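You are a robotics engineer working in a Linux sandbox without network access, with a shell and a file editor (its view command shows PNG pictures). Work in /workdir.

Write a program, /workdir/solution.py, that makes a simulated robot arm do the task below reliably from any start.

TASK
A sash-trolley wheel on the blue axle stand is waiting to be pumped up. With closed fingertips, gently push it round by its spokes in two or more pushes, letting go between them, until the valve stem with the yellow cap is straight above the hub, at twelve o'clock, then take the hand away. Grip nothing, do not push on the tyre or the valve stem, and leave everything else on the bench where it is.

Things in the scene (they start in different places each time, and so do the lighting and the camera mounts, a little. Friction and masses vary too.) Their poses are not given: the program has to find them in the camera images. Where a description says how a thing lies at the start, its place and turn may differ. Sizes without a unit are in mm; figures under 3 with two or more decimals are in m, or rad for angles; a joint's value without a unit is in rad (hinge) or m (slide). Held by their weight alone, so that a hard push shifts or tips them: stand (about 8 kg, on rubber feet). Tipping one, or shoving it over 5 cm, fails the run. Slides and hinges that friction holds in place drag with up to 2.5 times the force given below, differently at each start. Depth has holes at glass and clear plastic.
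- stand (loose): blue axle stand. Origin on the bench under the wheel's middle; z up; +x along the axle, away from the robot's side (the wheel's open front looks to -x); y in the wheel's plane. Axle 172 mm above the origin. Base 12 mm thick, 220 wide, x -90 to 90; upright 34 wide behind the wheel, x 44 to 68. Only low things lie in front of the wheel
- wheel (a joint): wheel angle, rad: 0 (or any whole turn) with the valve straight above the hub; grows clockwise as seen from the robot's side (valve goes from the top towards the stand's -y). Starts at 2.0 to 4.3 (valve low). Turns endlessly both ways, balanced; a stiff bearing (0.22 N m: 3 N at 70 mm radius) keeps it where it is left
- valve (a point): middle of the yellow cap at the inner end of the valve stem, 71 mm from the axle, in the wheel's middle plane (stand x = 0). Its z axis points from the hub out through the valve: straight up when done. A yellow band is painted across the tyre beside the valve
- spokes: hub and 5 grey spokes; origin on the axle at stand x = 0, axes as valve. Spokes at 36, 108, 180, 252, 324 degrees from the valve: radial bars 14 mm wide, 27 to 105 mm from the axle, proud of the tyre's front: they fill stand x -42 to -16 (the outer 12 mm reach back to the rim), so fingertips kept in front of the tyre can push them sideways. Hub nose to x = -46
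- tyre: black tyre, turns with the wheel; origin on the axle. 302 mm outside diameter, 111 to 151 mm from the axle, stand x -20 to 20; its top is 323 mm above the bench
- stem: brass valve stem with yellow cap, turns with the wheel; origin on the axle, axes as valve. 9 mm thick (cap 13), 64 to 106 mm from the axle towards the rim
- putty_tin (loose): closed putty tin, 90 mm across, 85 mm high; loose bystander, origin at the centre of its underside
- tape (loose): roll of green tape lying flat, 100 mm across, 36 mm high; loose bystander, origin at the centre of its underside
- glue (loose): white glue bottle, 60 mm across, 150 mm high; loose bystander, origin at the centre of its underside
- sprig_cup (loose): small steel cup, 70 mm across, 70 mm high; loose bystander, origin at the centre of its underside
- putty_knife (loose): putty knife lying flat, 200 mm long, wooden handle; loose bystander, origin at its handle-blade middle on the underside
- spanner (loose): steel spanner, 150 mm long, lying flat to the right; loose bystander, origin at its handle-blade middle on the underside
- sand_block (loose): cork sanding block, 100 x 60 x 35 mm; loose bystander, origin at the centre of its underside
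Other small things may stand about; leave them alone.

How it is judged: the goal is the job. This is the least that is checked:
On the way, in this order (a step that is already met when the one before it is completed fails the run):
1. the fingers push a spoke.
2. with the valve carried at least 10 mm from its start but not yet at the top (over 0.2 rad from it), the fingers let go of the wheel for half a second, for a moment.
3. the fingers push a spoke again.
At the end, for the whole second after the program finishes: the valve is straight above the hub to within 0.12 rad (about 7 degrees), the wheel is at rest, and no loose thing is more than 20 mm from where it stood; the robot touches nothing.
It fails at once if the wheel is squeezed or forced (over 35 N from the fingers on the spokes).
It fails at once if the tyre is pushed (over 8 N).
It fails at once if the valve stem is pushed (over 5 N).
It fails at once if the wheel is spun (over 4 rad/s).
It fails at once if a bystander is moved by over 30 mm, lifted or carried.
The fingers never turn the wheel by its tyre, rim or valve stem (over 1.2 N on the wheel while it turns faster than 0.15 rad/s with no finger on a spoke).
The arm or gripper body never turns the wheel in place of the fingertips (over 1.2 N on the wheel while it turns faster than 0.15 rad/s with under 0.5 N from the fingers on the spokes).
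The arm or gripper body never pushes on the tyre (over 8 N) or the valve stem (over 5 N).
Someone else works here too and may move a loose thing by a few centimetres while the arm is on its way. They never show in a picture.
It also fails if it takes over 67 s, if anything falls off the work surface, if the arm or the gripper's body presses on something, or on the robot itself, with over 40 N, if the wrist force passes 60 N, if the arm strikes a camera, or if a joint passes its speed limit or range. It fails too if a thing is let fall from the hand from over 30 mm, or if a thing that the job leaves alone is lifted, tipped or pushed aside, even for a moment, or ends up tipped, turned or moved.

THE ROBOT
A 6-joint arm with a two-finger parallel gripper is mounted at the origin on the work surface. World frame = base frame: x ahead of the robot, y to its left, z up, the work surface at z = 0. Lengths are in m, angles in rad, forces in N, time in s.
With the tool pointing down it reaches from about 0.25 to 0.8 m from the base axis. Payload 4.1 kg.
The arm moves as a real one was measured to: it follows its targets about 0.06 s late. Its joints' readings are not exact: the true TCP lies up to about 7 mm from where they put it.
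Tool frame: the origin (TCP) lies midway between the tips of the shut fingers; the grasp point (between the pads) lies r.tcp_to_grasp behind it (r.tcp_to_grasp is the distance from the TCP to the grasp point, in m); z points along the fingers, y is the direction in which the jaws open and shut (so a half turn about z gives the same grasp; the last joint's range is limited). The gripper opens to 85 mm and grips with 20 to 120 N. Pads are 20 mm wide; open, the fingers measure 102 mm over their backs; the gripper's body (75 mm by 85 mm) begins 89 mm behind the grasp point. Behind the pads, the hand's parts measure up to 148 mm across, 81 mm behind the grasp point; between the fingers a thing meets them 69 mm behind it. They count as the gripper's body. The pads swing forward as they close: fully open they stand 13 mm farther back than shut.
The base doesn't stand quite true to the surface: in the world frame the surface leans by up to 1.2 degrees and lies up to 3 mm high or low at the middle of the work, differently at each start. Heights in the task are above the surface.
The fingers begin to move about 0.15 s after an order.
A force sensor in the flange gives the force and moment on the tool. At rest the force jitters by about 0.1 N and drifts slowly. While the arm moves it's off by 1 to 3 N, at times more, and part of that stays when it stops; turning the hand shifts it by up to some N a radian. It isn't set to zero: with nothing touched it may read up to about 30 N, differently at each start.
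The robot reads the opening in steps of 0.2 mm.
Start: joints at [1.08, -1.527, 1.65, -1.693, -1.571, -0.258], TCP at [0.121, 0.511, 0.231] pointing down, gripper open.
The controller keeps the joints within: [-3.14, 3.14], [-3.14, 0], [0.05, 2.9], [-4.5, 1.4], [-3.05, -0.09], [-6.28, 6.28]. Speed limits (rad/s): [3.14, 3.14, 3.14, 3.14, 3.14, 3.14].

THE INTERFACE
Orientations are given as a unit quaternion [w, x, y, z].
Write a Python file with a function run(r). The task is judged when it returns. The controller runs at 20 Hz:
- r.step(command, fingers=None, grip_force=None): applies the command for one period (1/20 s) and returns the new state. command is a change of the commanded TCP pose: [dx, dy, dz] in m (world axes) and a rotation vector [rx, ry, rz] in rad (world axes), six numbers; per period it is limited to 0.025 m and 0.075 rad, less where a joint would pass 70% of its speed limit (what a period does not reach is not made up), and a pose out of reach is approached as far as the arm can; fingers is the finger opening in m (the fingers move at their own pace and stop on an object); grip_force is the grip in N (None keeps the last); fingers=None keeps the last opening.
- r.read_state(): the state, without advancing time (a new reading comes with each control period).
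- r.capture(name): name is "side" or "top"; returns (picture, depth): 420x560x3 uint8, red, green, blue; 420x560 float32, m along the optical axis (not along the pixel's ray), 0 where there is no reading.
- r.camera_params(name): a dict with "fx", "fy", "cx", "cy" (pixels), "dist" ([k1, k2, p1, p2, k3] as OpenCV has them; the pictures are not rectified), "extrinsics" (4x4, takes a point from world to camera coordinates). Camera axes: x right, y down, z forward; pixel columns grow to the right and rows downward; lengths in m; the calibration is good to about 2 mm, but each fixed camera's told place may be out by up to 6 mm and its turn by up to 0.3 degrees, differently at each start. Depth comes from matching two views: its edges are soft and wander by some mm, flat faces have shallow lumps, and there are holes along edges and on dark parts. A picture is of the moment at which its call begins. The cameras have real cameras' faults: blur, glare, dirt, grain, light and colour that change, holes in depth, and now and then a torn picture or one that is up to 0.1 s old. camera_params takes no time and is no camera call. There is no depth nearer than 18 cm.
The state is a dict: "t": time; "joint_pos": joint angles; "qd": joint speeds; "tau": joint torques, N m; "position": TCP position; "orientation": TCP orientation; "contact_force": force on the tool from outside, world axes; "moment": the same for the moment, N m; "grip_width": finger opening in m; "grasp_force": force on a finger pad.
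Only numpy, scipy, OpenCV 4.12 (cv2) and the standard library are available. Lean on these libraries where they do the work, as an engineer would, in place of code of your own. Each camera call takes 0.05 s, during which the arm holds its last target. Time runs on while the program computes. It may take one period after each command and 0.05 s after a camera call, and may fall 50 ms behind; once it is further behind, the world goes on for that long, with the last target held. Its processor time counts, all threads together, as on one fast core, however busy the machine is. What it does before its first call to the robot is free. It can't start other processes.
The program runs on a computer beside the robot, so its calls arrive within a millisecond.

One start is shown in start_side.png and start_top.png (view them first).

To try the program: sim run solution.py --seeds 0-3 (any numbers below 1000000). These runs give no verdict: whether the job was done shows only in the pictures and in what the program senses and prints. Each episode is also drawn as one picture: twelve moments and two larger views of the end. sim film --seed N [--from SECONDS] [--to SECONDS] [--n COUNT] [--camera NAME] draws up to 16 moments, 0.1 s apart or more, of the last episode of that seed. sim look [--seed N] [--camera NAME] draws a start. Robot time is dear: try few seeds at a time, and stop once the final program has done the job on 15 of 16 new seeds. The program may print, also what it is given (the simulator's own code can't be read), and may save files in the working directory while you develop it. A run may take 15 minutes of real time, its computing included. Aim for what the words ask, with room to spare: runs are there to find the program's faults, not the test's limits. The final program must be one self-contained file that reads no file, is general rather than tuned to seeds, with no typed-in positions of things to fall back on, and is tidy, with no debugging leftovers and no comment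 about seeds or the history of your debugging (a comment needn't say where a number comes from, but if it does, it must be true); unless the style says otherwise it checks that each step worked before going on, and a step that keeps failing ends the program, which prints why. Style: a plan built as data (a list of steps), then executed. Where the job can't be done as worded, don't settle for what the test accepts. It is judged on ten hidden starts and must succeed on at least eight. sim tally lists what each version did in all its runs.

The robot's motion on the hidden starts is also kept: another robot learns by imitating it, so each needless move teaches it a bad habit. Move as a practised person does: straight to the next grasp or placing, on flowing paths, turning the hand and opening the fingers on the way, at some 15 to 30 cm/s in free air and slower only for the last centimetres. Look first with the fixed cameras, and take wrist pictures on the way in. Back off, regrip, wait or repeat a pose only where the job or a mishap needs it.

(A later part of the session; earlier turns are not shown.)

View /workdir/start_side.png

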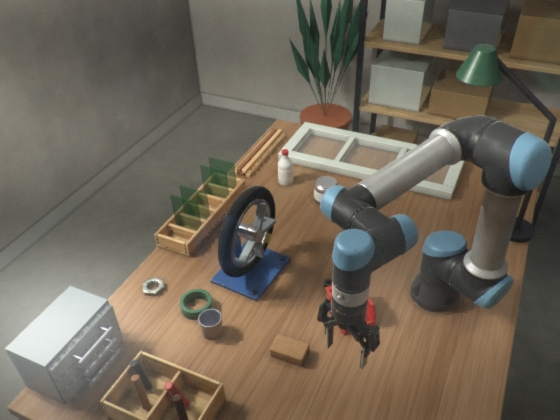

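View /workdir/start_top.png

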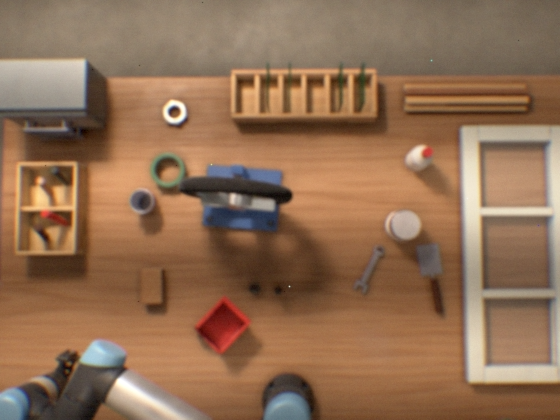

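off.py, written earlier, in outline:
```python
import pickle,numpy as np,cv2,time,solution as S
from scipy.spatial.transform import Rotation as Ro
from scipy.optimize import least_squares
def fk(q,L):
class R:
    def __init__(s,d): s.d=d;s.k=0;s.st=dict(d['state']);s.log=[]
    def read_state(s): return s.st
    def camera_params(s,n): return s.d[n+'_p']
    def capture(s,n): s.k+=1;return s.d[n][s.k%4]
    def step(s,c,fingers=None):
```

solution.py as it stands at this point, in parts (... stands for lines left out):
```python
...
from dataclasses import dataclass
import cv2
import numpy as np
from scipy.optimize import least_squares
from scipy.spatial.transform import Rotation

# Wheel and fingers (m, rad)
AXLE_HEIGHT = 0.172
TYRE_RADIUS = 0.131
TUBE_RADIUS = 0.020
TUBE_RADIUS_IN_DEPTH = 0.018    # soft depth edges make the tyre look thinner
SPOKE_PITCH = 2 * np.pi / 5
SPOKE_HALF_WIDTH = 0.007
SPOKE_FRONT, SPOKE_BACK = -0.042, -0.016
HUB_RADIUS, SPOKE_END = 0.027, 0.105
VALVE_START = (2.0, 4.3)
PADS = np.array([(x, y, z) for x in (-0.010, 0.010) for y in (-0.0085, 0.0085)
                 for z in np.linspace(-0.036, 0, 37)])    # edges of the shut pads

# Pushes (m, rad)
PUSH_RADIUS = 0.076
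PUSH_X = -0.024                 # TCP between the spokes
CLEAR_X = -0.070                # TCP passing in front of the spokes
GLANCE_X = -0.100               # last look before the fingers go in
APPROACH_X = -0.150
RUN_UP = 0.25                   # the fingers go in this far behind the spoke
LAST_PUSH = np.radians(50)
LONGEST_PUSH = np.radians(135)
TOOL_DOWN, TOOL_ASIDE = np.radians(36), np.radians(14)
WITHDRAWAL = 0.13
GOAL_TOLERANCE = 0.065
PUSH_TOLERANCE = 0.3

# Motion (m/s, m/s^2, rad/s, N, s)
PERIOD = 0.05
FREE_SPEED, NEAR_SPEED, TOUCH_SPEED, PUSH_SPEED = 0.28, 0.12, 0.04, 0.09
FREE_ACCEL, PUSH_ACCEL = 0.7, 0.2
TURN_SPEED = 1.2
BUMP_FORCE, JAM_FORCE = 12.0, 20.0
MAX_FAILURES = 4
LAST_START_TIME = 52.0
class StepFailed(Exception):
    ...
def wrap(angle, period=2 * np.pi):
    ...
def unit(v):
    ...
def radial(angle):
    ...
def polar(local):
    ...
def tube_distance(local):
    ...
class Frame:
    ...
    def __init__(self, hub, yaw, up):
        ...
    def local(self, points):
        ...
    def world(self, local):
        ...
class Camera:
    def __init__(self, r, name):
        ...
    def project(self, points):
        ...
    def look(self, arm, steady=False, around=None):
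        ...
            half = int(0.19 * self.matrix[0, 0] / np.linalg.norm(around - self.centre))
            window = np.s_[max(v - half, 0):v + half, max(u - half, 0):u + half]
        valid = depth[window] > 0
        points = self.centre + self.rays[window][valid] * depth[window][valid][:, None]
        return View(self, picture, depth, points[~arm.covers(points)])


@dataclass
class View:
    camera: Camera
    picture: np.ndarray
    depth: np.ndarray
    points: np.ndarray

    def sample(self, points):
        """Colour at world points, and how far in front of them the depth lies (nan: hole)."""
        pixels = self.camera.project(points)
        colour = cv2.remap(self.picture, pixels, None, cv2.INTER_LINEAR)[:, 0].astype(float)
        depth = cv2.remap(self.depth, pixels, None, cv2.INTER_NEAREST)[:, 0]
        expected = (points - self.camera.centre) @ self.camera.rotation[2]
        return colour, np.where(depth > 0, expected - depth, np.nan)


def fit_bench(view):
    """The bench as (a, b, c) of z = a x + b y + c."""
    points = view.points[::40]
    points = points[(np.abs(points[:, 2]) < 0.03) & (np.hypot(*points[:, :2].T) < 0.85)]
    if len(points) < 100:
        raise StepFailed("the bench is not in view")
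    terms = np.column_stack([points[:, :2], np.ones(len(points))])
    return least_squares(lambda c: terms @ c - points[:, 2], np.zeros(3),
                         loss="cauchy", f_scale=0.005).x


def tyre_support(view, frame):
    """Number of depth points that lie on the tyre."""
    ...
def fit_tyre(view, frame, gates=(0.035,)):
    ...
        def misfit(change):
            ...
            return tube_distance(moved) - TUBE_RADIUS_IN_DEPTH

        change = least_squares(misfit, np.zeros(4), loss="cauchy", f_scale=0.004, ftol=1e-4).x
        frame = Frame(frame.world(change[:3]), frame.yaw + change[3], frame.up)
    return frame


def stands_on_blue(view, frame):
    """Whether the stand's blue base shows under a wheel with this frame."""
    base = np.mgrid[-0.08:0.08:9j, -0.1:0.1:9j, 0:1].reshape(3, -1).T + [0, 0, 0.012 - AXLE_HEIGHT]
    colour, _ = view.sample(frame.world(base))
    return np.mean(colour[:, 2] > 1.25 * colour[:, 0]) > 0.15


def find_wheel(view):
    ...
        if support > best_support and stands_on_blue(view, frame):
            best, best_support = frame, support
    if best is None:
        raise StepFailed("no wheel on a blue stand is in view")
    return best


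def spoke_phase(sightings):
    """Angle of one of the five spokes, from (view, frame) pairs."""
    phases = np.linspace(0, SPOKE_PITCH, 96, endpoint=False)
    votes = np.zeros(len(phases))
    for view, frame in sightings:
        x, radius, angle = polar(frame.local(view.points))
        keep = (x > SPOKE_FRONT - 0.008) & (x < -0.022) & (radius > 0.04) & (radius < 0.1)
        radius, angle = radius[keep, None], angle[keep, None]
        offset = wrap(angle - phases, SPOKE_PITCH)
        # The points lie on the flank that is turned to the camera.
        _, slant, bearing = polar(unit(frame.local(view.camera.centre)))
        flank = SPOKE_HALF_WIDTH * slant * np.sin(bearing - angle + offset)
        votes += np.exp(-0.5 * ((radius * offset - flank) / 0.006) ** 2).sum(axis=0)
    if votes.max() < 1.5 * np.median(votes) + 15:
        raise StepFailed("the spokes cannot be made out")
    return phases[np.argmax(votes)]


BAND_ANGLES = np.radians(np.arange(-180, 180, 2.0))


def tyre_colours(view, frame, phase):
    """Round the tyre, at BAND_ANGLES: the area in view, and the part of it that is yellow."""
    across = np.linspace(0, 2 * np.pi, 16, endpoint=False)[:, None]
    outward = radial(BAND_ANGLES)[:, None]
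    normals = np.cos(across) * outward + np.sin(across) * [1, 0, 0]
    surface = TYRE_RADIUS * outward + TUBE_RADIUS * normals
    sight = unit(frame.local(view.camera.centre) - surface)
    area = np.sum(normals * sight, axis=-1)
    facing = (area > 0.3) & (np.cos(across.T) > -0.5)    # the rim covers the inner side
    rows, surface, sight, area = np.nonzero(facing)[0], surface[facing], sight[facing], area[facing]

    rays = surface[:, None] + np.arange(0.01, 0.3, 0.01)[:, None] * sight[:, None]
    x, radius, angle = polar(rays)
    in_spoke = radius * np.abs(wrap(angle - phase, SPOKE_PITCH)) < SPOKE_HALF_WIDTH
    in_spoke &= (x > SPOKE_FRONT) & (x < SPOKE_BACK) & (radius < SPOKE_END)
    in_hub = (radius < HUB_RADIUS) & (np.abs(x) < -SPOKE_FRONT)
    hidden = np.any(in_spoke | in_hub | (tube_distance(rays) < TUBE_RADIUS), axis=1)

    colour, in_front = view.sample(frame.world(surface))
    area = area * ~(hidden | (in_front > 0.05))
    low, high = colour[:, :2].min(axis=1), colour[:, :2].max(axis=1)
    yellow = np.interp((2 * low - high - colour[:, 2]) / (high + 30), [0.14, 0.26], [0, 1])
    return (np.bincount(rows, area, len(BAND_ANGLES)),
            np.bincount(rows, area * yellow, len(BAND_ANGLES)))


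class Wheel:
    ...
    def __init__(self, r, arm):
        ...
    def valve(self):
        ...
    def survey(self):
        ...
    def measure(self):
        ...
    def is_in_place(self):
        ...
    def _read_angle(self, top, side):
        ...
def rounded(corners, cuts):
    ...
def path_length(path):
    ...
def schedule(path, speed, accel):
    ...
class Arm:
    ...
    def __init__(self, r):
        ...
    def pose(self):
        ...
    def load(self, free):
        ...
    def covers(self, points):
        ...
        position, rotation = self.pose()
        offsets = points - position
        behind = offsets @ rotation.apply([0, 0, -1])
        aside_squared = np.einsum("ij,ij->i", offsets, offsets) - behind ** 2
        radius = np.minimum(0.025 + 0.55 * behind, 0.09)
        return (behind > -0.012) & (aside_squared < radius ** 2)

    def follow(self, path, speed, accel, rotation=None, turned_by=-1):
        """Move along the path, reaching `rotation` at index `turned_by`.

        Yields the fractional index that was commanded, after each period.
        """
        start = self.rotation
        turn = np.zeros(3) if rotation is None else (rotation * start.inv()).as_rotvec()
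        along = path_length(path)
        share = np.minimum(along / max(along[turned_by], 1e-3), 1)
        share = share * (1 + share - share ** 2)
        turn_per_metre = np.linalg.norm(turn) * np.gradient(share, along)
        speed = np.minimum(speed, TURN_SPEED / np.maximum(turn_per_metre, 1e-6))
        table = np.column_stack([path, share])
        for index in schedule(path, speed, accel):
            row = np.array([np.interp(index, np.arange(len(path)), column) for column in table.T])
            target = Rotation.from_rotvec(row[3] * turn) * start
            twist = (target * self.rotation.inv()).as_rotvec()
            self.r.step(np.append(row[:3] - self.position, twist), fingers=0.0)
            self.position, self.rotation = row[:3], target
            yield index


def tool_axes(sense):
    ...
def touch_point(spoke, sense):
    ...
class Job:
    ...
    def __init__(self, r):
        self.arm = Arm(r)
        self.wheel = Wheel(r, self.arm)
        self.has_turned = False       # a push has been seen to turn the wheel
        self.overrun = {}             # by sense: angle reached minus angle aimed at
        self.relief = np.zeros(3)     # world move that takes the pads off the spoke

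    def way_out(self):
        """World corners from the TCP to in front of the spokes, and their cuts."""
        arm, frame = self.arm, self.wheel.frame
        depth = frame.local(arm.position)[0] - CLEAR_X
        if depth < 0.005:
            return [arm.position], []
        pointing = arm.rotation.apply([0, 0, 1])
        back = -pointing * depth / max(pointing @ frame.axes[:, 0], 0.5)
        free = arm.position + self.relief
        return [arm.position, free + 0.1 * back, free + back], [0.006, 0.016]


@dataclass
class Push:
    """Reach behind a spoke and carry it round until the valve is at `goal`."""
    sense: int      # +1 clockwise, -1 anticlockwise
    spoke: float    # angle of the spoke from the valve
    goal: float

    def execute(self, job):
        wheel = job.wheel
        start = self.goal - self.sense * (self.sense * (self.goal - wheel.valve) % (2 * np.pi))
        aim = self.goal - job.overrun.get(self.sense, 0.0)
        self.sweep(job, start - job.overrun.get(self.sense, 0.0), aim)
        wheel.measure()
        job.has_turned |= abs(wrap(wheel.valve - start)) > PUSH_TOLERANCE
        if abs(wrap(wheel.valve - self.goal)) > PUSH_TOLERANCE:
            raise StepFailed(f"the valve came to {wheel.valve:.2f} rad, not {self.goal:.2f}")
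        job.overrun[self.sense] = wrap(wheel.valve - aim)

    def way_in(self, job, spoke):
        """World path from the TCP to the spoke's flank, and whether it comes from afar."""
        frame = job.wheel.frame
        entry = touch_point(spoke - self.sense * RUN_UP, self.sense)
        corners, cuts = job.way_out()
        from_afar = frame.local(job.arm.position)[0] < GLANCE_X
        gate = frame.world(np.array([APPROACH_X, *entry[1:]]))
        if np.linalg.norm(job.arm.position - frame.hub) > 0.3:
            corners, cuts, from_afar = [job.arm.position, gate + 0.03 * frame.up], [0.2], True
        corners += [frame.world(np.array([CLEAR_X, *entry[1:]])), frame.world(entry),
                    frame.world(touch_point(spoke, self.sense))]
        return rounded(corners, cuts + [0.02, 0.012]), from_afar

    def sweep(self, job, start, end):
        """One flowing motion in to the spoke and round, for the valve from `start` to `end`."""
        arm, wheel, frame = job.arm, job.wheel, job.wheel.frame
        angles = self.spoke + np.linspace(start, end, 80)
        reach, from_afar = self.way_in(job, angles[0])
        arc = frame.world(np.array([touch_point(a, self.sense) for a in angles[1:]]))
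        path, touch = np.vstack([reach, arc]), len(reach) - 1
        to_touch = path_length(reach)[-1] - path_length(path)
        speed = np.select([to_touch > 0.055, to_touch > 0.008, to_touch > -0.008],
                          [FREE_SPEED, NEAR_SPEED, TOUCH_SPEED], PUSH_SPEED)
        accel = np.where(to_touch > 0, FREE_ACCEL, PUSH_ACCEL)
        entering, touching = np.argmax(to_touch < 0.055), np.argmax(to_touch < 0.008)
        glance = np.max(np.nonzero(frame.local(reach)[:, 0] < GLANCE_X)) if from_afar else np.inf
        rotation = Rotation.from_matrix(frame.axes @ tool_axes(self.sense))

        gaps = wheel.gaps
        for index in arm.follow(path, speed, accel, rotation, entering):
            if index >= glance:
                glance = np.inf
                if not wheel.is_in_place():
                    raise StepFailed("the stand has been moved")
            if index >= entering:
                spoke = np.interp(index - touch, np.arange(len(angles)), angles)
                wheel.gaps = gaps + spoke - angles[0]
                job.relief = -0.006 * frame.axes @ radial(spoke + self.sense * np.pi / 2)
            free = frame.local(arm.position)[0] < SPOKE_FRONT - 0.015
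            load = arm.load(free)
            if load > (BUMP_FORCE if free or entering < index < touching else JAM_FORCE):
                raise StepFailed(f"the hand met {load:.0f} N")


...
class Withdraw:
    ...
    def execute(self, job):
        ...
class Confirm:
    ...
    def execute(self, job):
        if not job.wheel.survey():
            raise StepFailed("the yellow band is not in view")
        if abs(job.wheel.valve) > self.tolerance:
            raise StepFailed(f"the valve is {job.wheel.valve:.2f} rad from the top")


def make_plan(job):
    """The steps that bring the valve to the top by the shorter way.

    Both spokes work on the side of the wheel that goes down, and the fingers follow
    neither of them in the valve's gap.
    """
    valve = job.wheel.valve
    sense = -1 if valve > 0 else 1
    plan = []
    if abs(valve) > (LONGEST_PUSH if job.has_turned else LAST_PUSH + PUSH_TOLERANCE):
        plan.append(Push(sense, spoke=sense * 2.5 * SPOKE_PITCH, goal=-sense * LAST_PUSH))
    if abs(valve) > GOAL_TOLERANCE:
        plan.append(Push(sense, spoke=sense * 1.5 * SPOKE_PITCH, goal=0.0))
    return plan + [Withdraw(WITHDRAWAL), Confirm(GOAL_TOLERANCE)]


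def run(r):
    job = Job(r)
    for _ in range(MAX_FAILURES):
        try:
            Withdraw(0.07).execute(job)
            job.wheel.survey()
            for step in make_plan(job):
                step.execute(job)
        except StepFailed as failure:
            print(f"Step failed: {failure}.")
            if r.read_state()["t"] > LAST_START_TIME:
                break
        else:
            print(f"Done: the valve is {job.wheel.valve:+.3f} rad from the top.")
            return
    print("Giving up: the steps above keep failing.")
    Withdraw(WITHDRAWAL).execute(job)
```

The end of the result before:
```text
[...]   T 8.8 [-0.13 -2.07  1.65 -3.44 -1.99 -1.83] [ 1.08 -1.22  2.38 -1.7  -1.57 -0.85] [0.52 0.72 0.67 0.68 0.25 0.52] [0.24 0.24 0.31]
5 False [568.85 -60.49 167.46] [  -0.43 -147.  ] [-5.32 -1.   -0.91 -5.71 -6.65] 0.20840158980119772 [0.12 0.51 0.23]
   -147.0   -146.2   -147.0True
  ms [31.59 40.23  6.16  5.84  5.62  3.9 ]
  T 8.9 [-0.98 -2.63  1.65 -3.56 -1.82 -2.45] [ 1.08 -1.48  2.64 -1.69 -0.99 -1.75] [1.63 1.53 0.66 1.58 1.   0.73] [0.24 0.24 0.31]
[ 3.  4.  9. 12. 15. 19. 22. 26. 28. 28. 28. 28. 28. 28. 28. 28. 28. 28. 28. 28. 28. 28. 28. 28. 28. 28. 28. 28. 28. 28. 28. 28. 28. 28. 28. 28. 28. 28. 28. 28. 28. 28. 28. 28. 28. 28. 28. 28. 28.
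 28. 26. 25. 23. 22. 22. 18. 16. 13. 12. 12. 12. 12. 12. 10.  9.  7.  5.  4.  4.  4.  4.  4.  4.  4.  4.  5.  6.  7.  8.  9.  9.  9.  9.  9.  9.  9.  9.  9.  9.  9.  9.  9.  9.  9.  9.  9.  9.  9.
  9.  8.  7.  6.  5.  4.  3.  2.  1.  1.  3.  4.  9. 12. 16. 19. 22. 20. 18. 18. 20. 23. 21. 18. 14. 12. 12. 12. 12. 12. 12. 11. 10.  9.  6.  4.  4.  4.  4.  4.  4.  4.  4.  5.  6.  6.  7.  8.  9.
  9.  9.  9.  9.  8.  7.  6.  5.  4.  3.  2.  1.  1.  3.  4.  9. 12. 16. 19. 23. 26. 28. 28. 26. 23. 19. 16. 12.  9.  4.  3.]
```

```bash
cd /workdir; cat > v2.py <<'E'
from off import *
rows=[]
for s in range(6):
    r=R(pickle.load(open(f'data/s{s}.pkl','rb')));j=S.Job(r);w=j.wheel;w.survey()
    v=w.side.look(j.arm,True);f=w.side_frame
    c=v.picture.astype(float);lo,hi=c[...,:2].min(-1),c[...,:2].max(-1);y=(2*lo-hi-c[...,2])/(hi+30)
    u,vv=w.side.project(f.hub[None]).ravel().astype(int);sl=np.s_[vv-55:vv+55,u-50:u+50]
    a=cv2.resize(v.picture[sl][...,::-1],None,fx=5,fy=5,interpolation=cv2.INTER_NEAREST)
    b=cv2.resize(cv2.applyColorMap(np.clip(y[sl]*600,0,255).astype(np.uint8),cv2.COLORMAP_TURBO),None,fx=5,fy=5,interpolation=cv2.INTER_NEAREST)
    P=[S.radial(np.array(t))*.131+[-.02,0,0] for t in np.arange(0,6.28,.15)]+[S.radial(np.array(g+S.SPOKE_PITCH/2))*q+[-.042,0,0] for g in w.gaps for q in(.03,.05,.07,.09,.105)]
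    for p in w.side.project(f.world(np.array(P)))[:,0]:
        for im in(a,b):cv2.circle(im,(int((p[0]-u+50.5)*5),int((p[1]-vv+55.5)*5)),2,(255,0,255),-1)
    rows.append(np.hstack([a,b]))
    se,ye=S.tyre_colours(v,f,w.gaps[0]+S.SPOKE_PITCH/2);m=abs(S.wrap(S.BAND_ANGLES-w.valve))<.25;print(s,y[sl].max(),se[m],ye[m],sep='\n')
cv2.imwrite('pics/a.png',np.hstack([np.vstack(rows[:3]),np.vstack(rows[3:])]))
E
python3 v2.py
```

View /workdir/pics/a.png

```text
0
0.3709677419354839
[1.39 1.68 1.69 1.69 1.69 1.69 1.7  1.7  1.7  1.7  1.41 1.4  1.4  1.4  1.39]
[1.39 1.58 1.57 1.51 1.44 1.21 1.17 0.28 0.   0.   0.   0.   1.25 1.34 1.39]
1
0.3829787234042553
[0.53 0.52 0.51 0.51 0.5  0.49 0.48 0.77 0.76 0.75 0.74 0.73 0.72 0.71 0.7 ]
[0.   0.   0.   0.   0.02 0.11 0.31 0.63 0.72 0.7  0.7  0.67 0.55 0.47 0.43]
2
0.30851063829787234
[1.14 1.13 1.12 1.12 1.11 1.1  1.09 1.08 1.08 1.07 1.36 1.37 1.37 1.37]
[0.   0.   0.   0.   0.27 0.31 0.45 0.39 0.41 0.32 0.24 0.13 0.02 0.  ]
3
0.43023255813953487
[0. 0. 0. 0. 0. 0. 0. 0. 0. 0. 0. 0. 0. 0.]
[0. 0. 0. 0. 0. 0. 0. 0. 0. 0. 0. 0. 0. 0.]
4
0.4875
[1.92 1.92 1.92 1.92 1.92 1.92 1.92 1.92 1.92 1.92 1.92 1.92 1.92 1.92]
[0.   0.   0.   0.02 0.26 0.47 0.65 0.6  0.62 0.27 0.12 0.   0.   0.  ]
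5
0.37748344370860926
[0.81 0.8  0.79 0.78 0.77 0.76 0.75 0.74 0.73 0.72 1.01 1.01 1.01 1.01]
[0. 0. 0. 0. 0. 0. 0. 0. 0. 0. 0. 0. 0. 0.]
```

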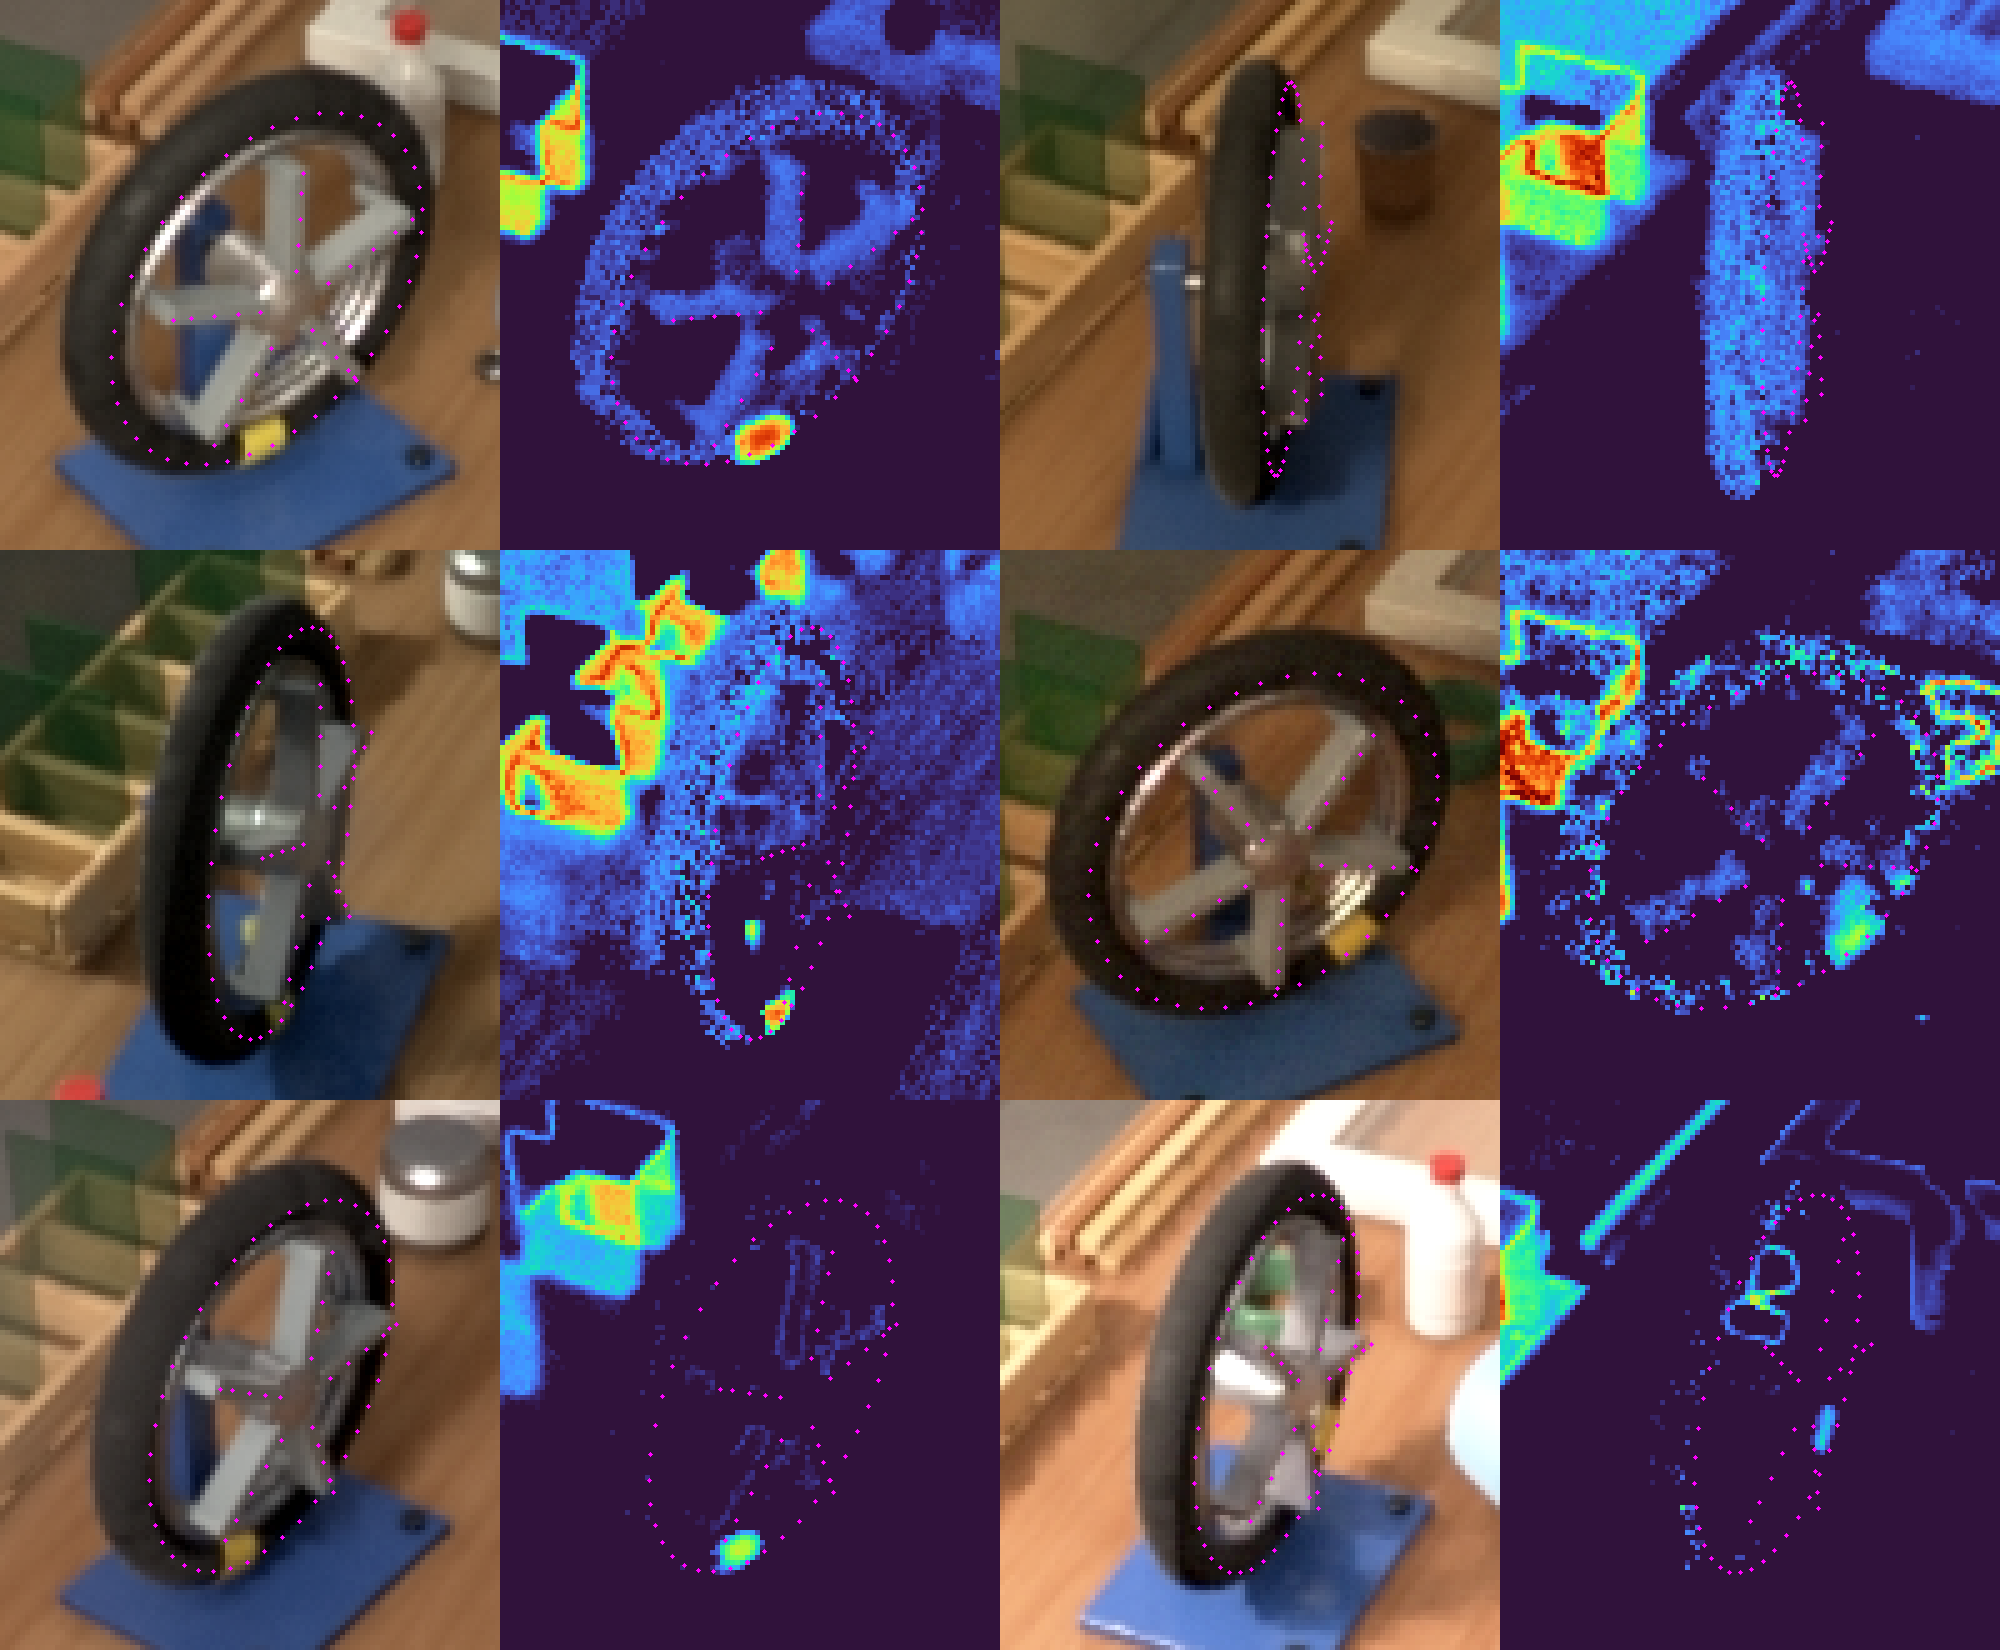

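```bash
cd /workdir; python3 - <<'E'
s=open('solution.py').read()
def rep(a,b):
    global s
    assert a in s,a
    s=s.replace(a,b)
rep('''def stands_on_blue(''','''def fit_outline(view, frame):
    """Shift a wheel frame across the line of sight onto the dark tyre's outline in the picture."""
    camera = view.camera
    grey = view.picture.max(axis=2).astype(np.float32)
    ring = frame.world(TYRE_RADIUS * radial(TYRE_ANGLES))
    sight = unit(ring - camera.centre)
    normals = unit(np.cross(sight, radial(TYRE_ANGLES + np.pi / 2) @ frame.axes.T))
    ring, normals = np.vstack([ring, ring]), np.vstack([normals, -normals])
    edge = ring + TUBE_RADIUS * normals
    outermost = np.max(normals @ ring.T, axis=1) - np.sum(normals * ring, axis=1) < 0.002
    edge, normals = edge[outermost], normals[outermost]

    steps = np.arange(-15, 16) * 0.001
    probes = edge[:, None] + steps[:, None] * normals[:, None]
    pixels = camera.project(probes.reshape(-1, 3)).reshape(len(edge), -1, 2)
    profiles = cv2.remap(grey, pixels, None, cv2.INTER_CUBIC)
    rise = profiles[:, 6:] - profiles[:, :-6]
    offsets, weights = steps[3:-3][rise.argmax(axis=1)], np.clip(rise.max(axis=1) / 20, 0, 1)

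    across = np.linalg.svd([frame.hub - camera.centre])[2][1:]
    terms = np.column_stack([normals @ across.T, np.ones(len(edge))])    # shift, and blur's swell
    shift = least_squares(lambda c: weights * (terms @ c - offsets), np.zeros(3),
                          loss="cauchy", f_scale=0.002).x[:2]
    return Frame(frame.hub + shift @ across, frame.yaw, frame.up)


def stands_on_blue(''')
rep('''BAND_ANGLES = np.radians(np.arange(-180, 180, 2.0))


''','')
s=s.replace('BAND_ANGLES','TYRE_ANGLES')
rep('''SPOKE_PITCH = 2''','''TYRE_ANGLES = np.radians(np.arange(-180, 180, 2.0))
SPOKE_PITCH = 2''')
open('solution.py','w').write(s)
E
cat > v3.py <<'E'
from off import *
rows=[]
for s in range(6):
    r=R(pickle.load(open(f'data/s{s}.pkl','rb')));j=S.Job(r);w=j.wheel;w.survey();row=[];H=[]
    for cam,f0 in((w.top,w.top_frame),(w.side,w.side_frame)):
        v=cam.look(j.arm,True);f=S.fit_outline(v,f0);H.append(f.hub)
        L=f.local(v.points);x,ra,an=S.polar(L)
        sp=v.sample(v.points[(x>-.045)&(x<-.02)&(ra<.1)])[0];ty=v.sample(v.points[(S.tube_distance(L)<.022)])[0];be=v.sample(v.points[(abs(L[:,2]+.172)<.01)&(np.hypot(x,L[:,1])<.3)][::10])[0]
        print(s,cam.name,f0.local(f.hub)*1e3,f.local(S.fit_outline(v,f).hub)*1e3,*[np.median(c/(c[:,1:2]+.1),0) for c in(sp,ty,be)])
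        u,vv=cam.project(f.hub[None]).ravel().astype(int);sl=np.s_[vv-55:vv+55,u-62:u+62]
        a=cv2.resize(v.picture[sl][...,::-1],None,fx=4,fy=4,interpolation=cv2.INTER_CUBIC)
        for ff,col in((f0,(0,0,255)),(f,(0,255,0))):
            P=np.array([S.radial(np.array(t))*(.131+.02*np.cos(k))+[.02*np.sin(k),0,0] for t in np.arange(0,6.28,.05) for k in np.arange(0,6.28,.2)])
            p=((cam.project(ff.world(P))[:,0]-[u-62.5,vv-55.5])*4).astype(np.int32);cv2.polylines(a,[cv2.convexHull(p)],True,col)
        row.append(a)
    print('   side-top',(H[1]-H[0])@f.axes*1e3)
    rows.append(np.hstack(row))
cv2.imwrite('pics/a.png',np.hstack([np.vstack(rows[:3]),np.vstack(rows[3:])]))
E
python3 v3.py
```

View /workdir/pics/a.png

```text
0 top [1.73 0.02 0.19] [0.13 0.07 0.02] [0.97 1.   0.98] [1.02 1.   0.92] [1.33 1.   0.68]
0 side [ 0.1  -0.91  0.85] [ 0.1  -0.    0.11] [1.03 1.   0.92] [1.09 1.   0.85] [1.4  1.   0.64]
   side-top [ -6.48  -5.93 -11.83]
1 top [ 0.25 -0.13  0.04] [ 0.01 -0.08 -0.  ] [0.95 1.   1.02] [0.98 1.   1.  ] [1.27 1.   0.73]
1 side [ 0.24  1.91 -2.03] [-0.03 -0.12  0.12] [1.   1.   0.95] [1.03 0.99 0.79] [1.34 1.   0.64]
   side-top [-2.07 -8.87 -0.52]
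2 top [ 0.77 -0.38  0.09] [ 0.05 -0.17 -0.  ] [0.97 1.   0.91] [1.05 1.   0.82] [1.41 1.   0.61]
2 side [1.73 0.38 1.03] [ 0.   -0.03  0.03] [1.03 1.   0.96] [1.11 1.   0.93] [1.44 1.   0.68]
   side-top [ 1.49  7.81 -3.11]
3 top [0.36 0.24 0.03] [-0.    0.07 -0.  ] [1.   1.   0.96] [1.   1.   0.92] [1.34 1.   0.7 ]
3 side [-0.8   2.21 -3.16] [ 0.    0.14 -0.2 ] [1.12 1.   0.79] [1.16 1.   0.71] [1.5  1.   0.56]
   side-top [-0.36  5.65  0.47]
4 top [1.41 0.72 0.25] [0.11 0.19 0.03] [0.99 1.   0.93] [1.08 1.   0.82] [1.36 1.   0.65]
4 side [ 0.53 -0.08  0.66] [-0.02 -0.07  0.02] [1.16 1.   0.82] [1.34 1.   0.64] [1.55 1.   0.56]
   side-top [-1.33  6.14  2.43]
5 top [ 1.79 -0.56  0.23] [ 0.1   0.38 -0.01] [0.94 1.   1.1 ] [0.94 1.   1.05] [1.28 1.   0.81]
5 side [1.19 0.14 0.57] [ 0.02 -0.02  0.03] [1.1  1.   0.97] [1.15 1.   0.91] [1.4  1.   0.71]
   side-top [-0.66  7.27  8.31]
```

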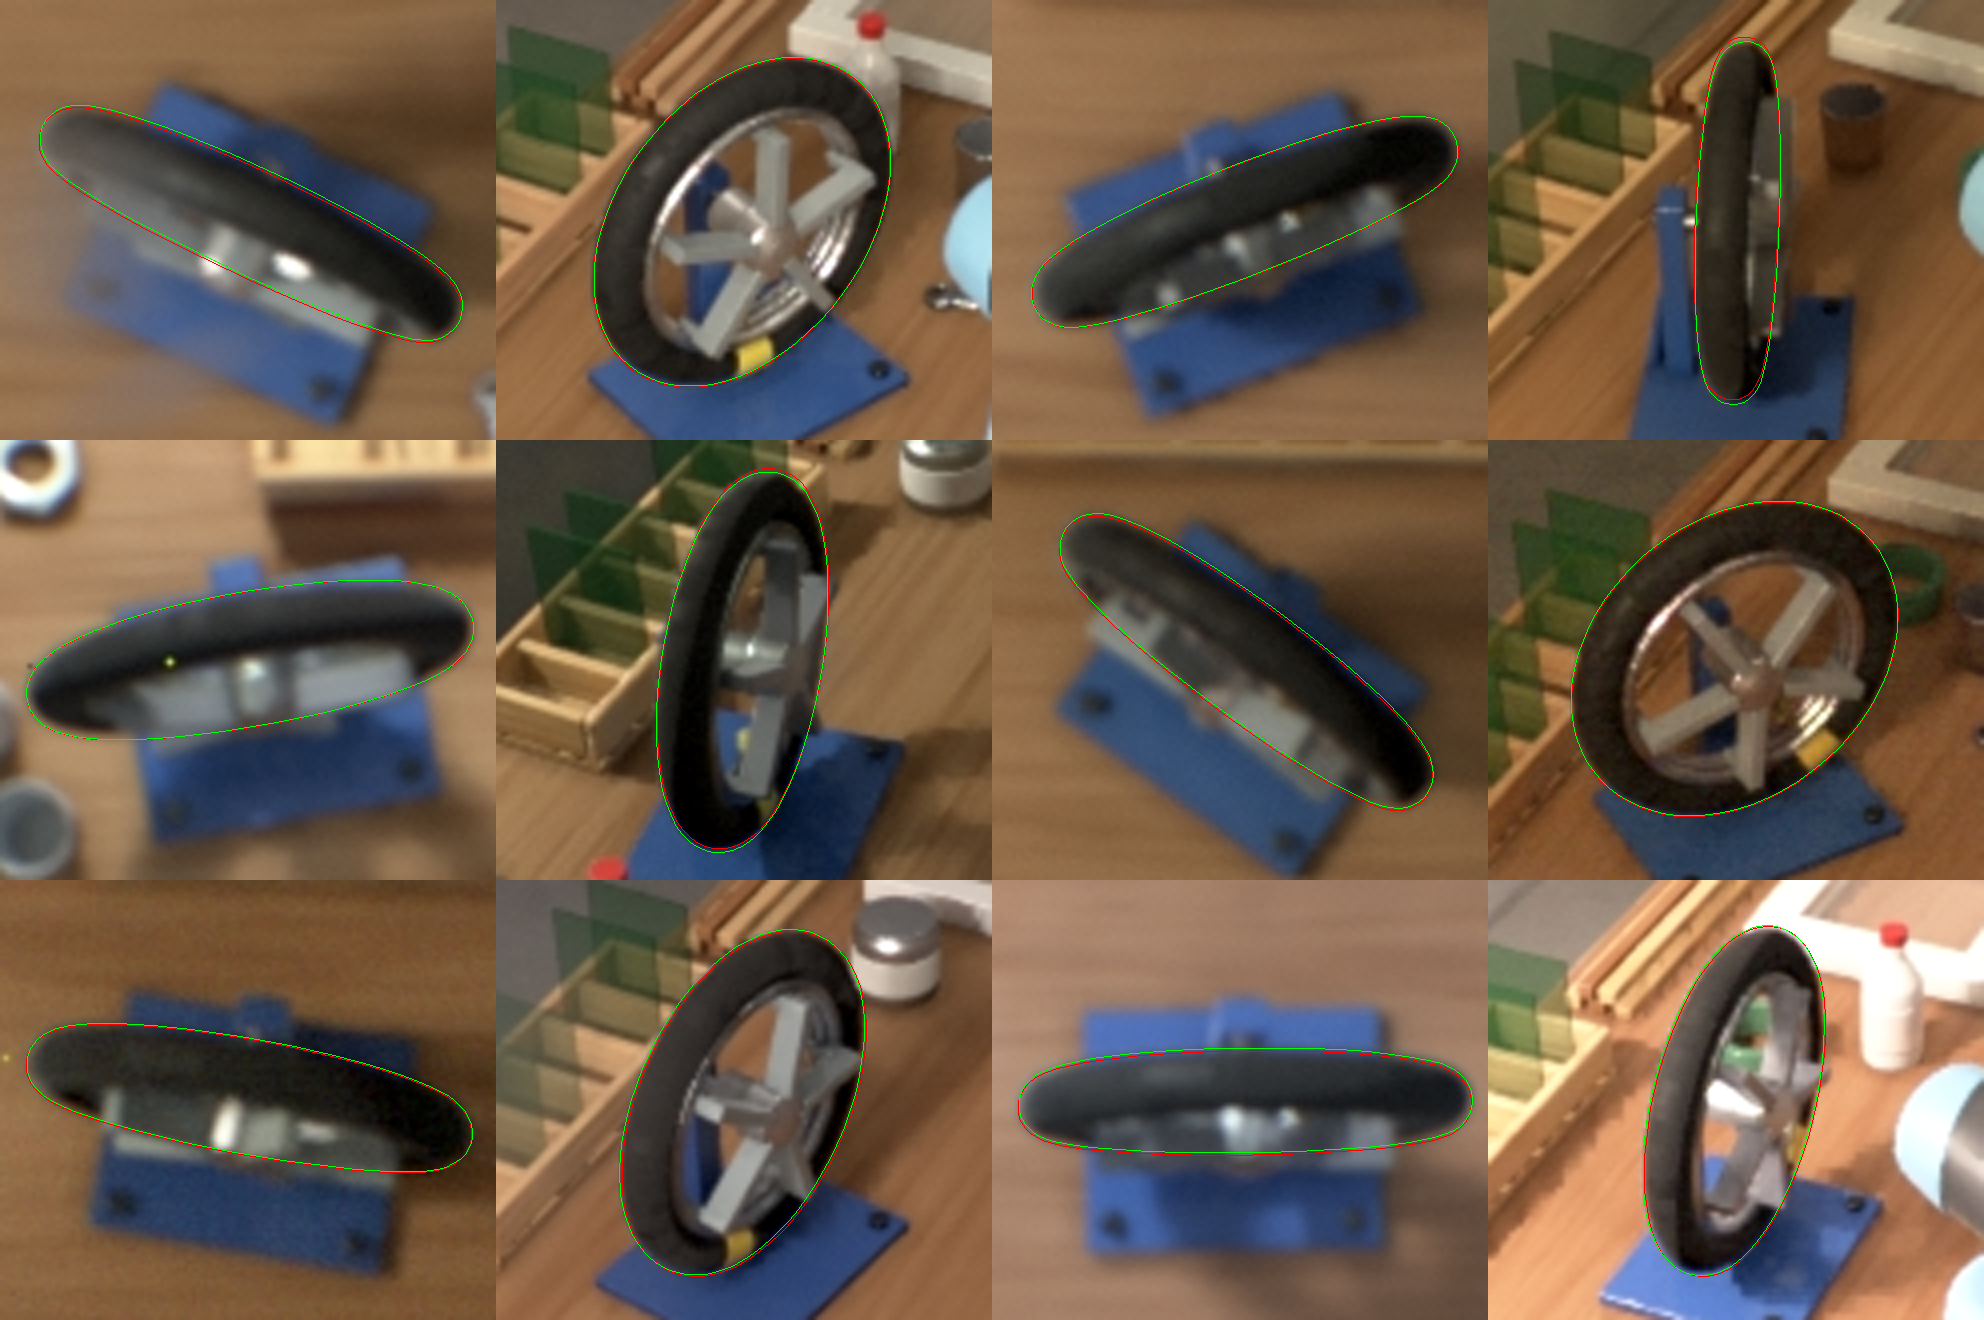

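```bash
cd /workdir; python3 - <<'E'
s=open('solution.py').read()
def rep(a,b):
    global s
    assert a in s,a
    s=s.replace(a,b)
s=s[:s.index('def fit_outline(')]+s[s.index('def stands_on_blue('):]
rep('''def spoke_phase(sightings):''','''def spoke_points(view, frame):
    """The wheel-frame points of a view that lie in the disc swept by the spokes."""
    local = frame.local(view.points)
    local = local[(local[:, 0] > SPOKE_FRONT - 0.008) & (local[:, 0] < -0.022)]
    radius = polar(local)[1]
    return local[(radius > 0.04) & (radius < 0.1)]


def spoke_phase(sightings):''')
rep('''        x, radius, angle = polar(frame.local(view.points))
        keep = (x > SPOKE_FRONT - 0.008) & (x < -0.022) & (radius > 0.04) & (radius < 0.1)
        radius, angle = radius[keep, None], angle[keep, None]
''','''        _, radius, angle = polar(spoke_points(view, frame)[:, None])
''')
rep('''    low, high = colour''','''    spokes = spoke_points(view, frame)
    if len(spokes) > 30:    # white balance on the grey spokes
        grey = np.median(view.sample(frame.world(spokes))[0], axis=0) + 1
        colour *= grey.mean() / grey
    low, high = colour''')
rep('[0.14, 0.26]','[0.10, 0.22]')
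rep('GLANCE_X = -0.100','GLANCE_X = -0.088')
rep('APPROACH_X = -0.150','APPROACH_X = -0.120')
rep('''WITHDRAWAL = 0.13
''','''PARKED_X, PARKED_RISE, PARKED_TILT = -0.14, 0.09, np.radians(25)
''')
a=s.index('@dataclass\nclass Withdraw');b=s.index('@dataclass\nclass Confirm')
s=s[:a]+'''@dataclass
class Withdraw:
    """Take the fingers off the spoke and back to wheel-frame `x`, rising and tilting down."""
    x: float
    rise: float = 0.0
    tilt: float = 0.0

    def execute(self, job):
        arm, frame = job.arm, job.wheel.frame
        if frame is None or not job.is_at_wheel() or frame.local(arm.position)[0] < self.x + 0.01:
            return
        corners, cuts = job.way_out()
        _, y, z = frame.local(corners[-1])
        path = rounded(corners + [frame.world(np.array([self.x, y, z + self.rise]))], cuts)
        rotation = Rotation.from_rotvec(self.tilt * frame.axes[:, 1]) * arm.rotation
        clear = np.argmax(frame.local(path)[:, 0] < CLEAR_X + 0.01)
        for _ in arm.follow(path, FREE_SPEED, FREE_ACCEL, rotation, (clear, -1)):
            pass
        if frame.local(arm.pose()[0])[0] > CLEAR_X:
            raise StepFailed("the hand has not come clear of the wheel")


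'''+s[b:]
rep('''rotation=None, turned_by=-1):
        """Move along the path, reaching `rotation` at index `turned_by`.''','''rotation, turning):
        """Move along the path, turning to `rotation` between the two indices in `turning`.''')
rep('np.zeros(3) if rotation is None else ','')
rep('''        share = np.minimum(along / max(along[turned_by], 1e-3), 1)
        share = share * (1 + share - share ** 2)
''','''        share = np.interp(along, along[list(turning)], [0, 1])
        share = 0.5 * share + 0.5 * share ** 2 * (3 - 2 * share)
''')
rep('''        gaps = wheel.gaps
        for index in arm.follow(path, speed, accel, rotation, entering):''','''        clear = np.nonzero(frame.local(reach)[:, 0] < CLEAR_X + 0.01)[0]

        gaps = wheel.gaps
        for index in arm.follow(path, speed, accel, rotation, clear[[0, -1]]):''')
rep('''    def way_out(self):''','''    def is_at_wheel(self):
        return np.linalg.norm(self.arm.position - self.wheel.frame.hub) < 0.3

    def way_out(self):''')
rep('if np.linalg.norm(job.arm.position - frame.hub) > 0.3:','if not job.is_at_wheel():')
rep('plan + [Withdraw(WITHDRAWAL), C','plan + [PARK, C')
rep('Withdraw(WITHDRAWAL).execute','PARK.execute')
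rep('Withdraw(0.07).execute','STAND_OFF.execute')
rep('def make_plan(','''STAND_OFF = Withdraw(GLANCE_X - 0.012)
PARK = Withdraw(PARKED_X, PARKED_RISE, PARKED_TILT)


def make_plan(''')
open('solution.py','w').write(s)
E
python3 off.py | grep -v ms | head -18
cat > kin.py <<'E'
from off import *
L=.2084
def seg(a,b,c,d):
    u=np.linspace(0,1,12)[:,None];return np.linalg.norm((a+u*(b-a))[:,None]-(c+u*(d-c)),axis=2).min()
d=pickle.load(open('data/s0.pkl','rb'))
for x,y in((.55,-.1),(.55,.15),(.68,0)):
 for yaw in(-.6,0,.6):
  for v in(2,3.1,3.2,4.3):
    r=R(d);j=S.Job(r);w=j.wheel;w.frame=S.Frame(np.array([x,y,.172]),yaw+np.arctan2(y,x),np.array([0,0,1.]));w.gaps=v+np.arange(5)*S.SPOKE_PITCH;w.evidence=-np.arange(5)
    w.measure=w.is_in_place=lambda:1
    for st in S.make_plan(j)[:-1]: st.execute(j)
    q=r.st['joint_pos'].copy();Q=[];W=[];C=[]
    for p,ro,c in r.log[::2]:
        def f(q):
            T=fk(q,L)[-1];return np.r_[T[:3,3]-p,(Ro.from_matrix(T[:3,:3])*ro.inv()).as_rotvec()]
        q=least_squares(f,q,method='lm').x;Q.append(q);F=fk(q,L);W.append(np.hypot(*F[4][:2,3]))
        C.append(np.min(S.tube_distance(w.frame.local(p-np.array([0,.1,.2,.3])[:,None]*ro.apply([0,0,1])))-.02-np.array([.012,.074,.05,.07])))
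    Q=np.array(Q);print(x,y,yaw,v,'q2min %.2f q3max %.2f q4min %.2f q5 %.2f %.2f qd %.2f wr %.3f clr %.3f rot %.3f'%(Q[:,1].min(),Q[:,2].max(),Q[:,3].min(),Q[:,4].min(),Q[:,4].max(),abs(np.diff(Q,axis=0)).max()*10,min(W),min(C),max(np.linalg.norm(l[2][3:]) for l in r.log)))
E
python3 kin.py
```

```text
0 True [579.87 -20.51 168.78] [ -25.36 -176.25] [-6.5  -1.31  5.77 -3.94 -6.64] 0.20840158980119772 [0.12 0.51 0.23]
   -176.2   -177.0   -176.2True
  T 9.2 [-0.18 -2.    1.65 -3.49 -2.21 -1.83] [ 1.08 -1.42  2.52 -1.69 -1.57 -1.38] [0.47 1.29 1.14 3.08 0.4  0.33] [0.24 0.24 0.32]
1 True [652.28 155.38 169.92] [   9.74 -165.75] [-6.06 -1.09  2.92 -5.28 -6.  ] 0.20840158980119772 [0.12 0.51 0.23]
   -164.2   -165.8   -164.2True
  T 8.9 [-0.11 -1.95  1.65 -3.5  -1.74 -2.06] [ 1.08 -1.3   2.38 -1.69 -1.54 -1.83] [0.54 1.16 1.08 2.83 0.29 0.19] [0.24 0.24 0.32]
2 True [624.87  45.15 173.87] [  -8.94 -160.5 ] [-6.25 -1.02  2.07 -5.29 -6.65] 0.20840158980119772 [0.12 0.51 0.23]
   -160.5   -160.5   -160.5True
  T 8.95 [-0.19 -2.02  1.65 -3.55 -1.94 -1.85] [ 1.08 -1.36  2.47 -1.69 -1.57 -1.67] [0.52 1.28 1.1  2.99 0.27 0.15] [0.24 0.24 0.32]
3 False [611.07  -7.85 180.17] [ 22.45 138.75] [-4.56  0.    0.   -5.45 -6.62] 0.20840158980119772 [0.12 0.51 0.23]
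   138.7   138.7   138.7True
  T 8.85 [-0.89 -2.32  1.65 -2.86 -1.57 -2.84] [ 1.08 -1.53  2.45 -1.62 -0.63 -1.83] [1.43 0.93 1.2  2.39 1.09 0.95] [0.28 0.28 0.32]
4 True [634.97 -28.49 166.16] [-35.51 149.25] [-3.98  5.53 -0.79 -5.68 -6.55] 0.20840158980119772 [0.12 0.51 0.23]
   150.0   149.2   150.0True
  T 8.95 [-0.13 -2.09  1.65 -3.44 -1.92 -1.83] [ 1.08 -1.22  2.36 -1.69 -1.57 -0.75] [0.6  1.03 0.91 2.62 0.66 0.52] [0.24 0.24 0.31]
5 True [568.85 -60.49 167.46] [ -0.43 141.  ] [-5.32  1.95 -0.91 -5.71 -6.63] 0.20840158980119772 [0.12 0.51 0.23]
   141.0   141.8   141.0True
  T 8.85 [-0.99 -2.56  1.65 -3.35 -1.57 -2.56] [ 1.08 -1.53  2.65 -1.64 -0.72 -1.73] [1.68 1.56 1.33 3.16 0.83 1.  ] [0.25 0.25 0.31]
0.55 -0.1 -0.6 2 q2min -2.14 q3max 2.43 q4min -3.50 q5 -1.97 -1.57 qd 2.75 wr 0.266 clr 0.009 rot 0.060
0.55 -0.1 -0.6 3.1 q2min -2.37 q3max 2.53 q4min -3.50 q5 -1.97 -1.57 qd 2.75 wr 0.207 clr 0.009 rot 0.059
0.55 -0.1 -0.6 3.2 q2min -1.95 q3max 2.46 q4min -3.30 q5 -2.39 -1.57 qd 2.87 wr 0.344 clr 0.008 rot 0.059
0.55 -0.1 -0.6 4.3 q2min -2.08 q3max 2.46 q4min -3.30 q5 -2.33 -1.57 qd 2.87 wr 0.302 clr 0.009 rot 0.059
0.55 -0.1 0 2 q2min -2.63 q3max 2.68 q4min -3.45 q5 -1.58 -0.85 qd 3.14 wr 0.170 clr 0.009 rot 0.059
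0.55 -0.1 0 3.1 q2min -2.73 q3max 2.68 q4min -3.45 q5 -1.58 -0.71 qd 3.14 wr 0.151 clr 0.008 rot 0.059
0.55 -0.1 0 3.2 q2min -2.37 q3max 2.67 q4min -3.59 q5 -1.81 -1.30 qd 2.94 wr 0.207 clr 0.009 rot 0.059
0.55 -0.1 0 4.3 q2min -2.60 q3max 2.68 q4min -3.59 q5 -1.76 -1.26 qd 3.03 wr 0.167 clr 0.009 rot 0.059
0.55 -0.1 0.6 2 q2min -2.48 q3max 2.42 q4min -2.22 q5 -1.57 -0.63 qd 1.93 wr 0.198 clr 0.009 rot 0.059
0.55 -0.1 0.6 3.1 q2min -2.42 q3max 2.42 q4min -2.22 q5 -1.57 -0.63 qd 1.75 wr 0.213 clr 0.009 rot 0.059
0.55 -0.1 0.6 3.2 q2min -2.72 q3max 2.48 q4min -3.03 q5 -1.62 -0.69 qd 2.27 wr 0.153 clr 0.008 rot 0.059
0.55 -0.1 0.6 4.3 q2min -2.62 q3max 2.44 q4min -3.03 q5 -1.61 -0.68 qd 2.03 wr 0.170 clr 0.009 rot 0.059
0.55 0.15 -0.6 2 q2min -1.97 q3max 2.40 q4min -3.49 q5 -1.96 -1.57 qd 2.66 wr 0.314 clr 0.009 rot 0.059
0.55 0.15 -0.6 3.1 q2min -2.17 q3max 2.50 q4min -3.49 q5 -1.96 -1.57 qd 2.66 wr 0.251 clr 0.008 rot 0.060
0.55 0.15 -0.6 3.2 q2min -1.92 q3max 2.43 q4min -3.30 q5 -2.39 -1.57 qd 2.86 wr 0.354 clr 0.009 rot 0.059
0.55 0.15 -0.6 4.3 q2min -1.94 q3max 2.43 q4min -3.30 q5 -2.33 -1.57 qd 2.85 wr 0.339 clr 0.009 rot 0.059
0.55 0.15 0 2 q2min -2.32 q3max 2.65 q4min -3.46 q5 -1.57 -0.91 qd 3.08 wr 0.224 clr 0.009 rot 0.059
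0.55 0.15 0 3.1 q2min -2.39 q3max 2.65 q4min -3.46 q5 -1.57 -0.76 qd 3.08 wr 0.218 clr 0.009 rot 0.059
0.55 0.15 0 3.2 q2min -2.17 q3max 2.65 q4min -3.59 q5 -1.74 -1.33 qd 3.01 wr 0.246 clr 0.008 rot 0.059
0.55 0.15 0 4.3 q2min -2.30 q3max 2.65 q4min -3.59 q5 -1.69 -1.32 qd 2.96 wr 0.218 clr 0.009 rot 0.059
0.55 0.15 0.6 2 q2min -2.04 q3max 2.40 q4min -2.27 q5 -1.57 -0.63 qd 1.56 wr 0.327 clr 0.009 rot 0.060
0.55 0.15 0.6 3.1 q2min -1.94 q3max 2.40 q4min -2.27 q5 -1.57 -0.63 qd 1.51 wr 0.354 clr 0.009 rot 0.059
0.55 0.15 0.6 3.2 q2min -2.23 q3max 2.47 q4min -3.05 q5 -1.57 -0.70 qd 2.04 wr 0.260 clr 0.009 rot 0.059
0.55 0.15 0.6 4.3 q2min -2.07 q3max 2.42 q4min -3.05 q5 -1.57 -0.70 qd 2.04 wr 0.310 clr 0.009 rot 0.059
0.68 0 -0.6 2 q2min -1.92 q3max 2.24 q4min -3.39 q5 -1.93 -1.57 qd 2.47 wr 0.343 clr 0.009 rot 0.059
0.68 0 -0.6 3.1 q2min -2.06 q3max 2.35 q4min -3.38 q5 -1.93 -1.57 qd 2.47 wr 0.292 clr 0.008 rot 0.059
0.68 0 -0.6 3.2 q2min -1.78 q3max 2.17 q4min -3.21 q5 -2.36 -1.57 qd 2.66 wr 0.414 clr 0.009 rot 0.059
0.68 0 -0.6 4.3 q2min -1.89 q3max 2.18 q4min -3.21 q5 -2.30 -1.57 qd 2.66 wr 0.368 clr 0.009 rot 0.059
0.68 0 0 2 q2min -2.13 q3max 2.38 q4min -3.43 q5 -1.57 -1.03 qd 2.86 wr 0.277 clr 0.009 rot 0.059
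0.68 0 0 3.1 q2min -2.22 q3max 2.38 q4min -3.43 q5 -1.57 -0.89 qd 2.91 wr 0.260 clr 0.009 rot 0.059
0.68 0 0 3.2 q2min -2.04 q3max 2.37 q4min -3.52 q5 -1.73 -1.46 qd 2.78 wr 0.300 clr 0.009 rot 0.059
0.68 0 0 4.3 q2min -2.14 q3max 2.40 q4min -3.52 q5 -1.69 -1.46 qd 2.78 wr 0.269 clr 0.009 rot 0.059
0.68 0 0.6 2 q2min -2.12 q3max 2.19 q4min -2.55 q5 -1.57 -0.63 qd 1.66 wr 0.298 clr 0.009 rot 0.059
0.68 0 0.6 3.1 q2min -2.09 q3max 2.17 q4min -2.55 q5 -1.57 -0.63 qd 1.66 wr 0.310 clr 0.009 rot 0.059
0.68 0 0.6 3.2 q2min -2.22 q3max 2.34 q4min -3.13 q5 -1.60 -0.80 qd 2.08 wr 0.260 clr 0.009 rot 0.059
0.68 0 0.6 4.3 q2min -2.17 q3max 2.30 q4min -3.13 q5 -1.59 -0.79 qd 2.07 wr 0.275 clr 0.009 rot 0.059
```

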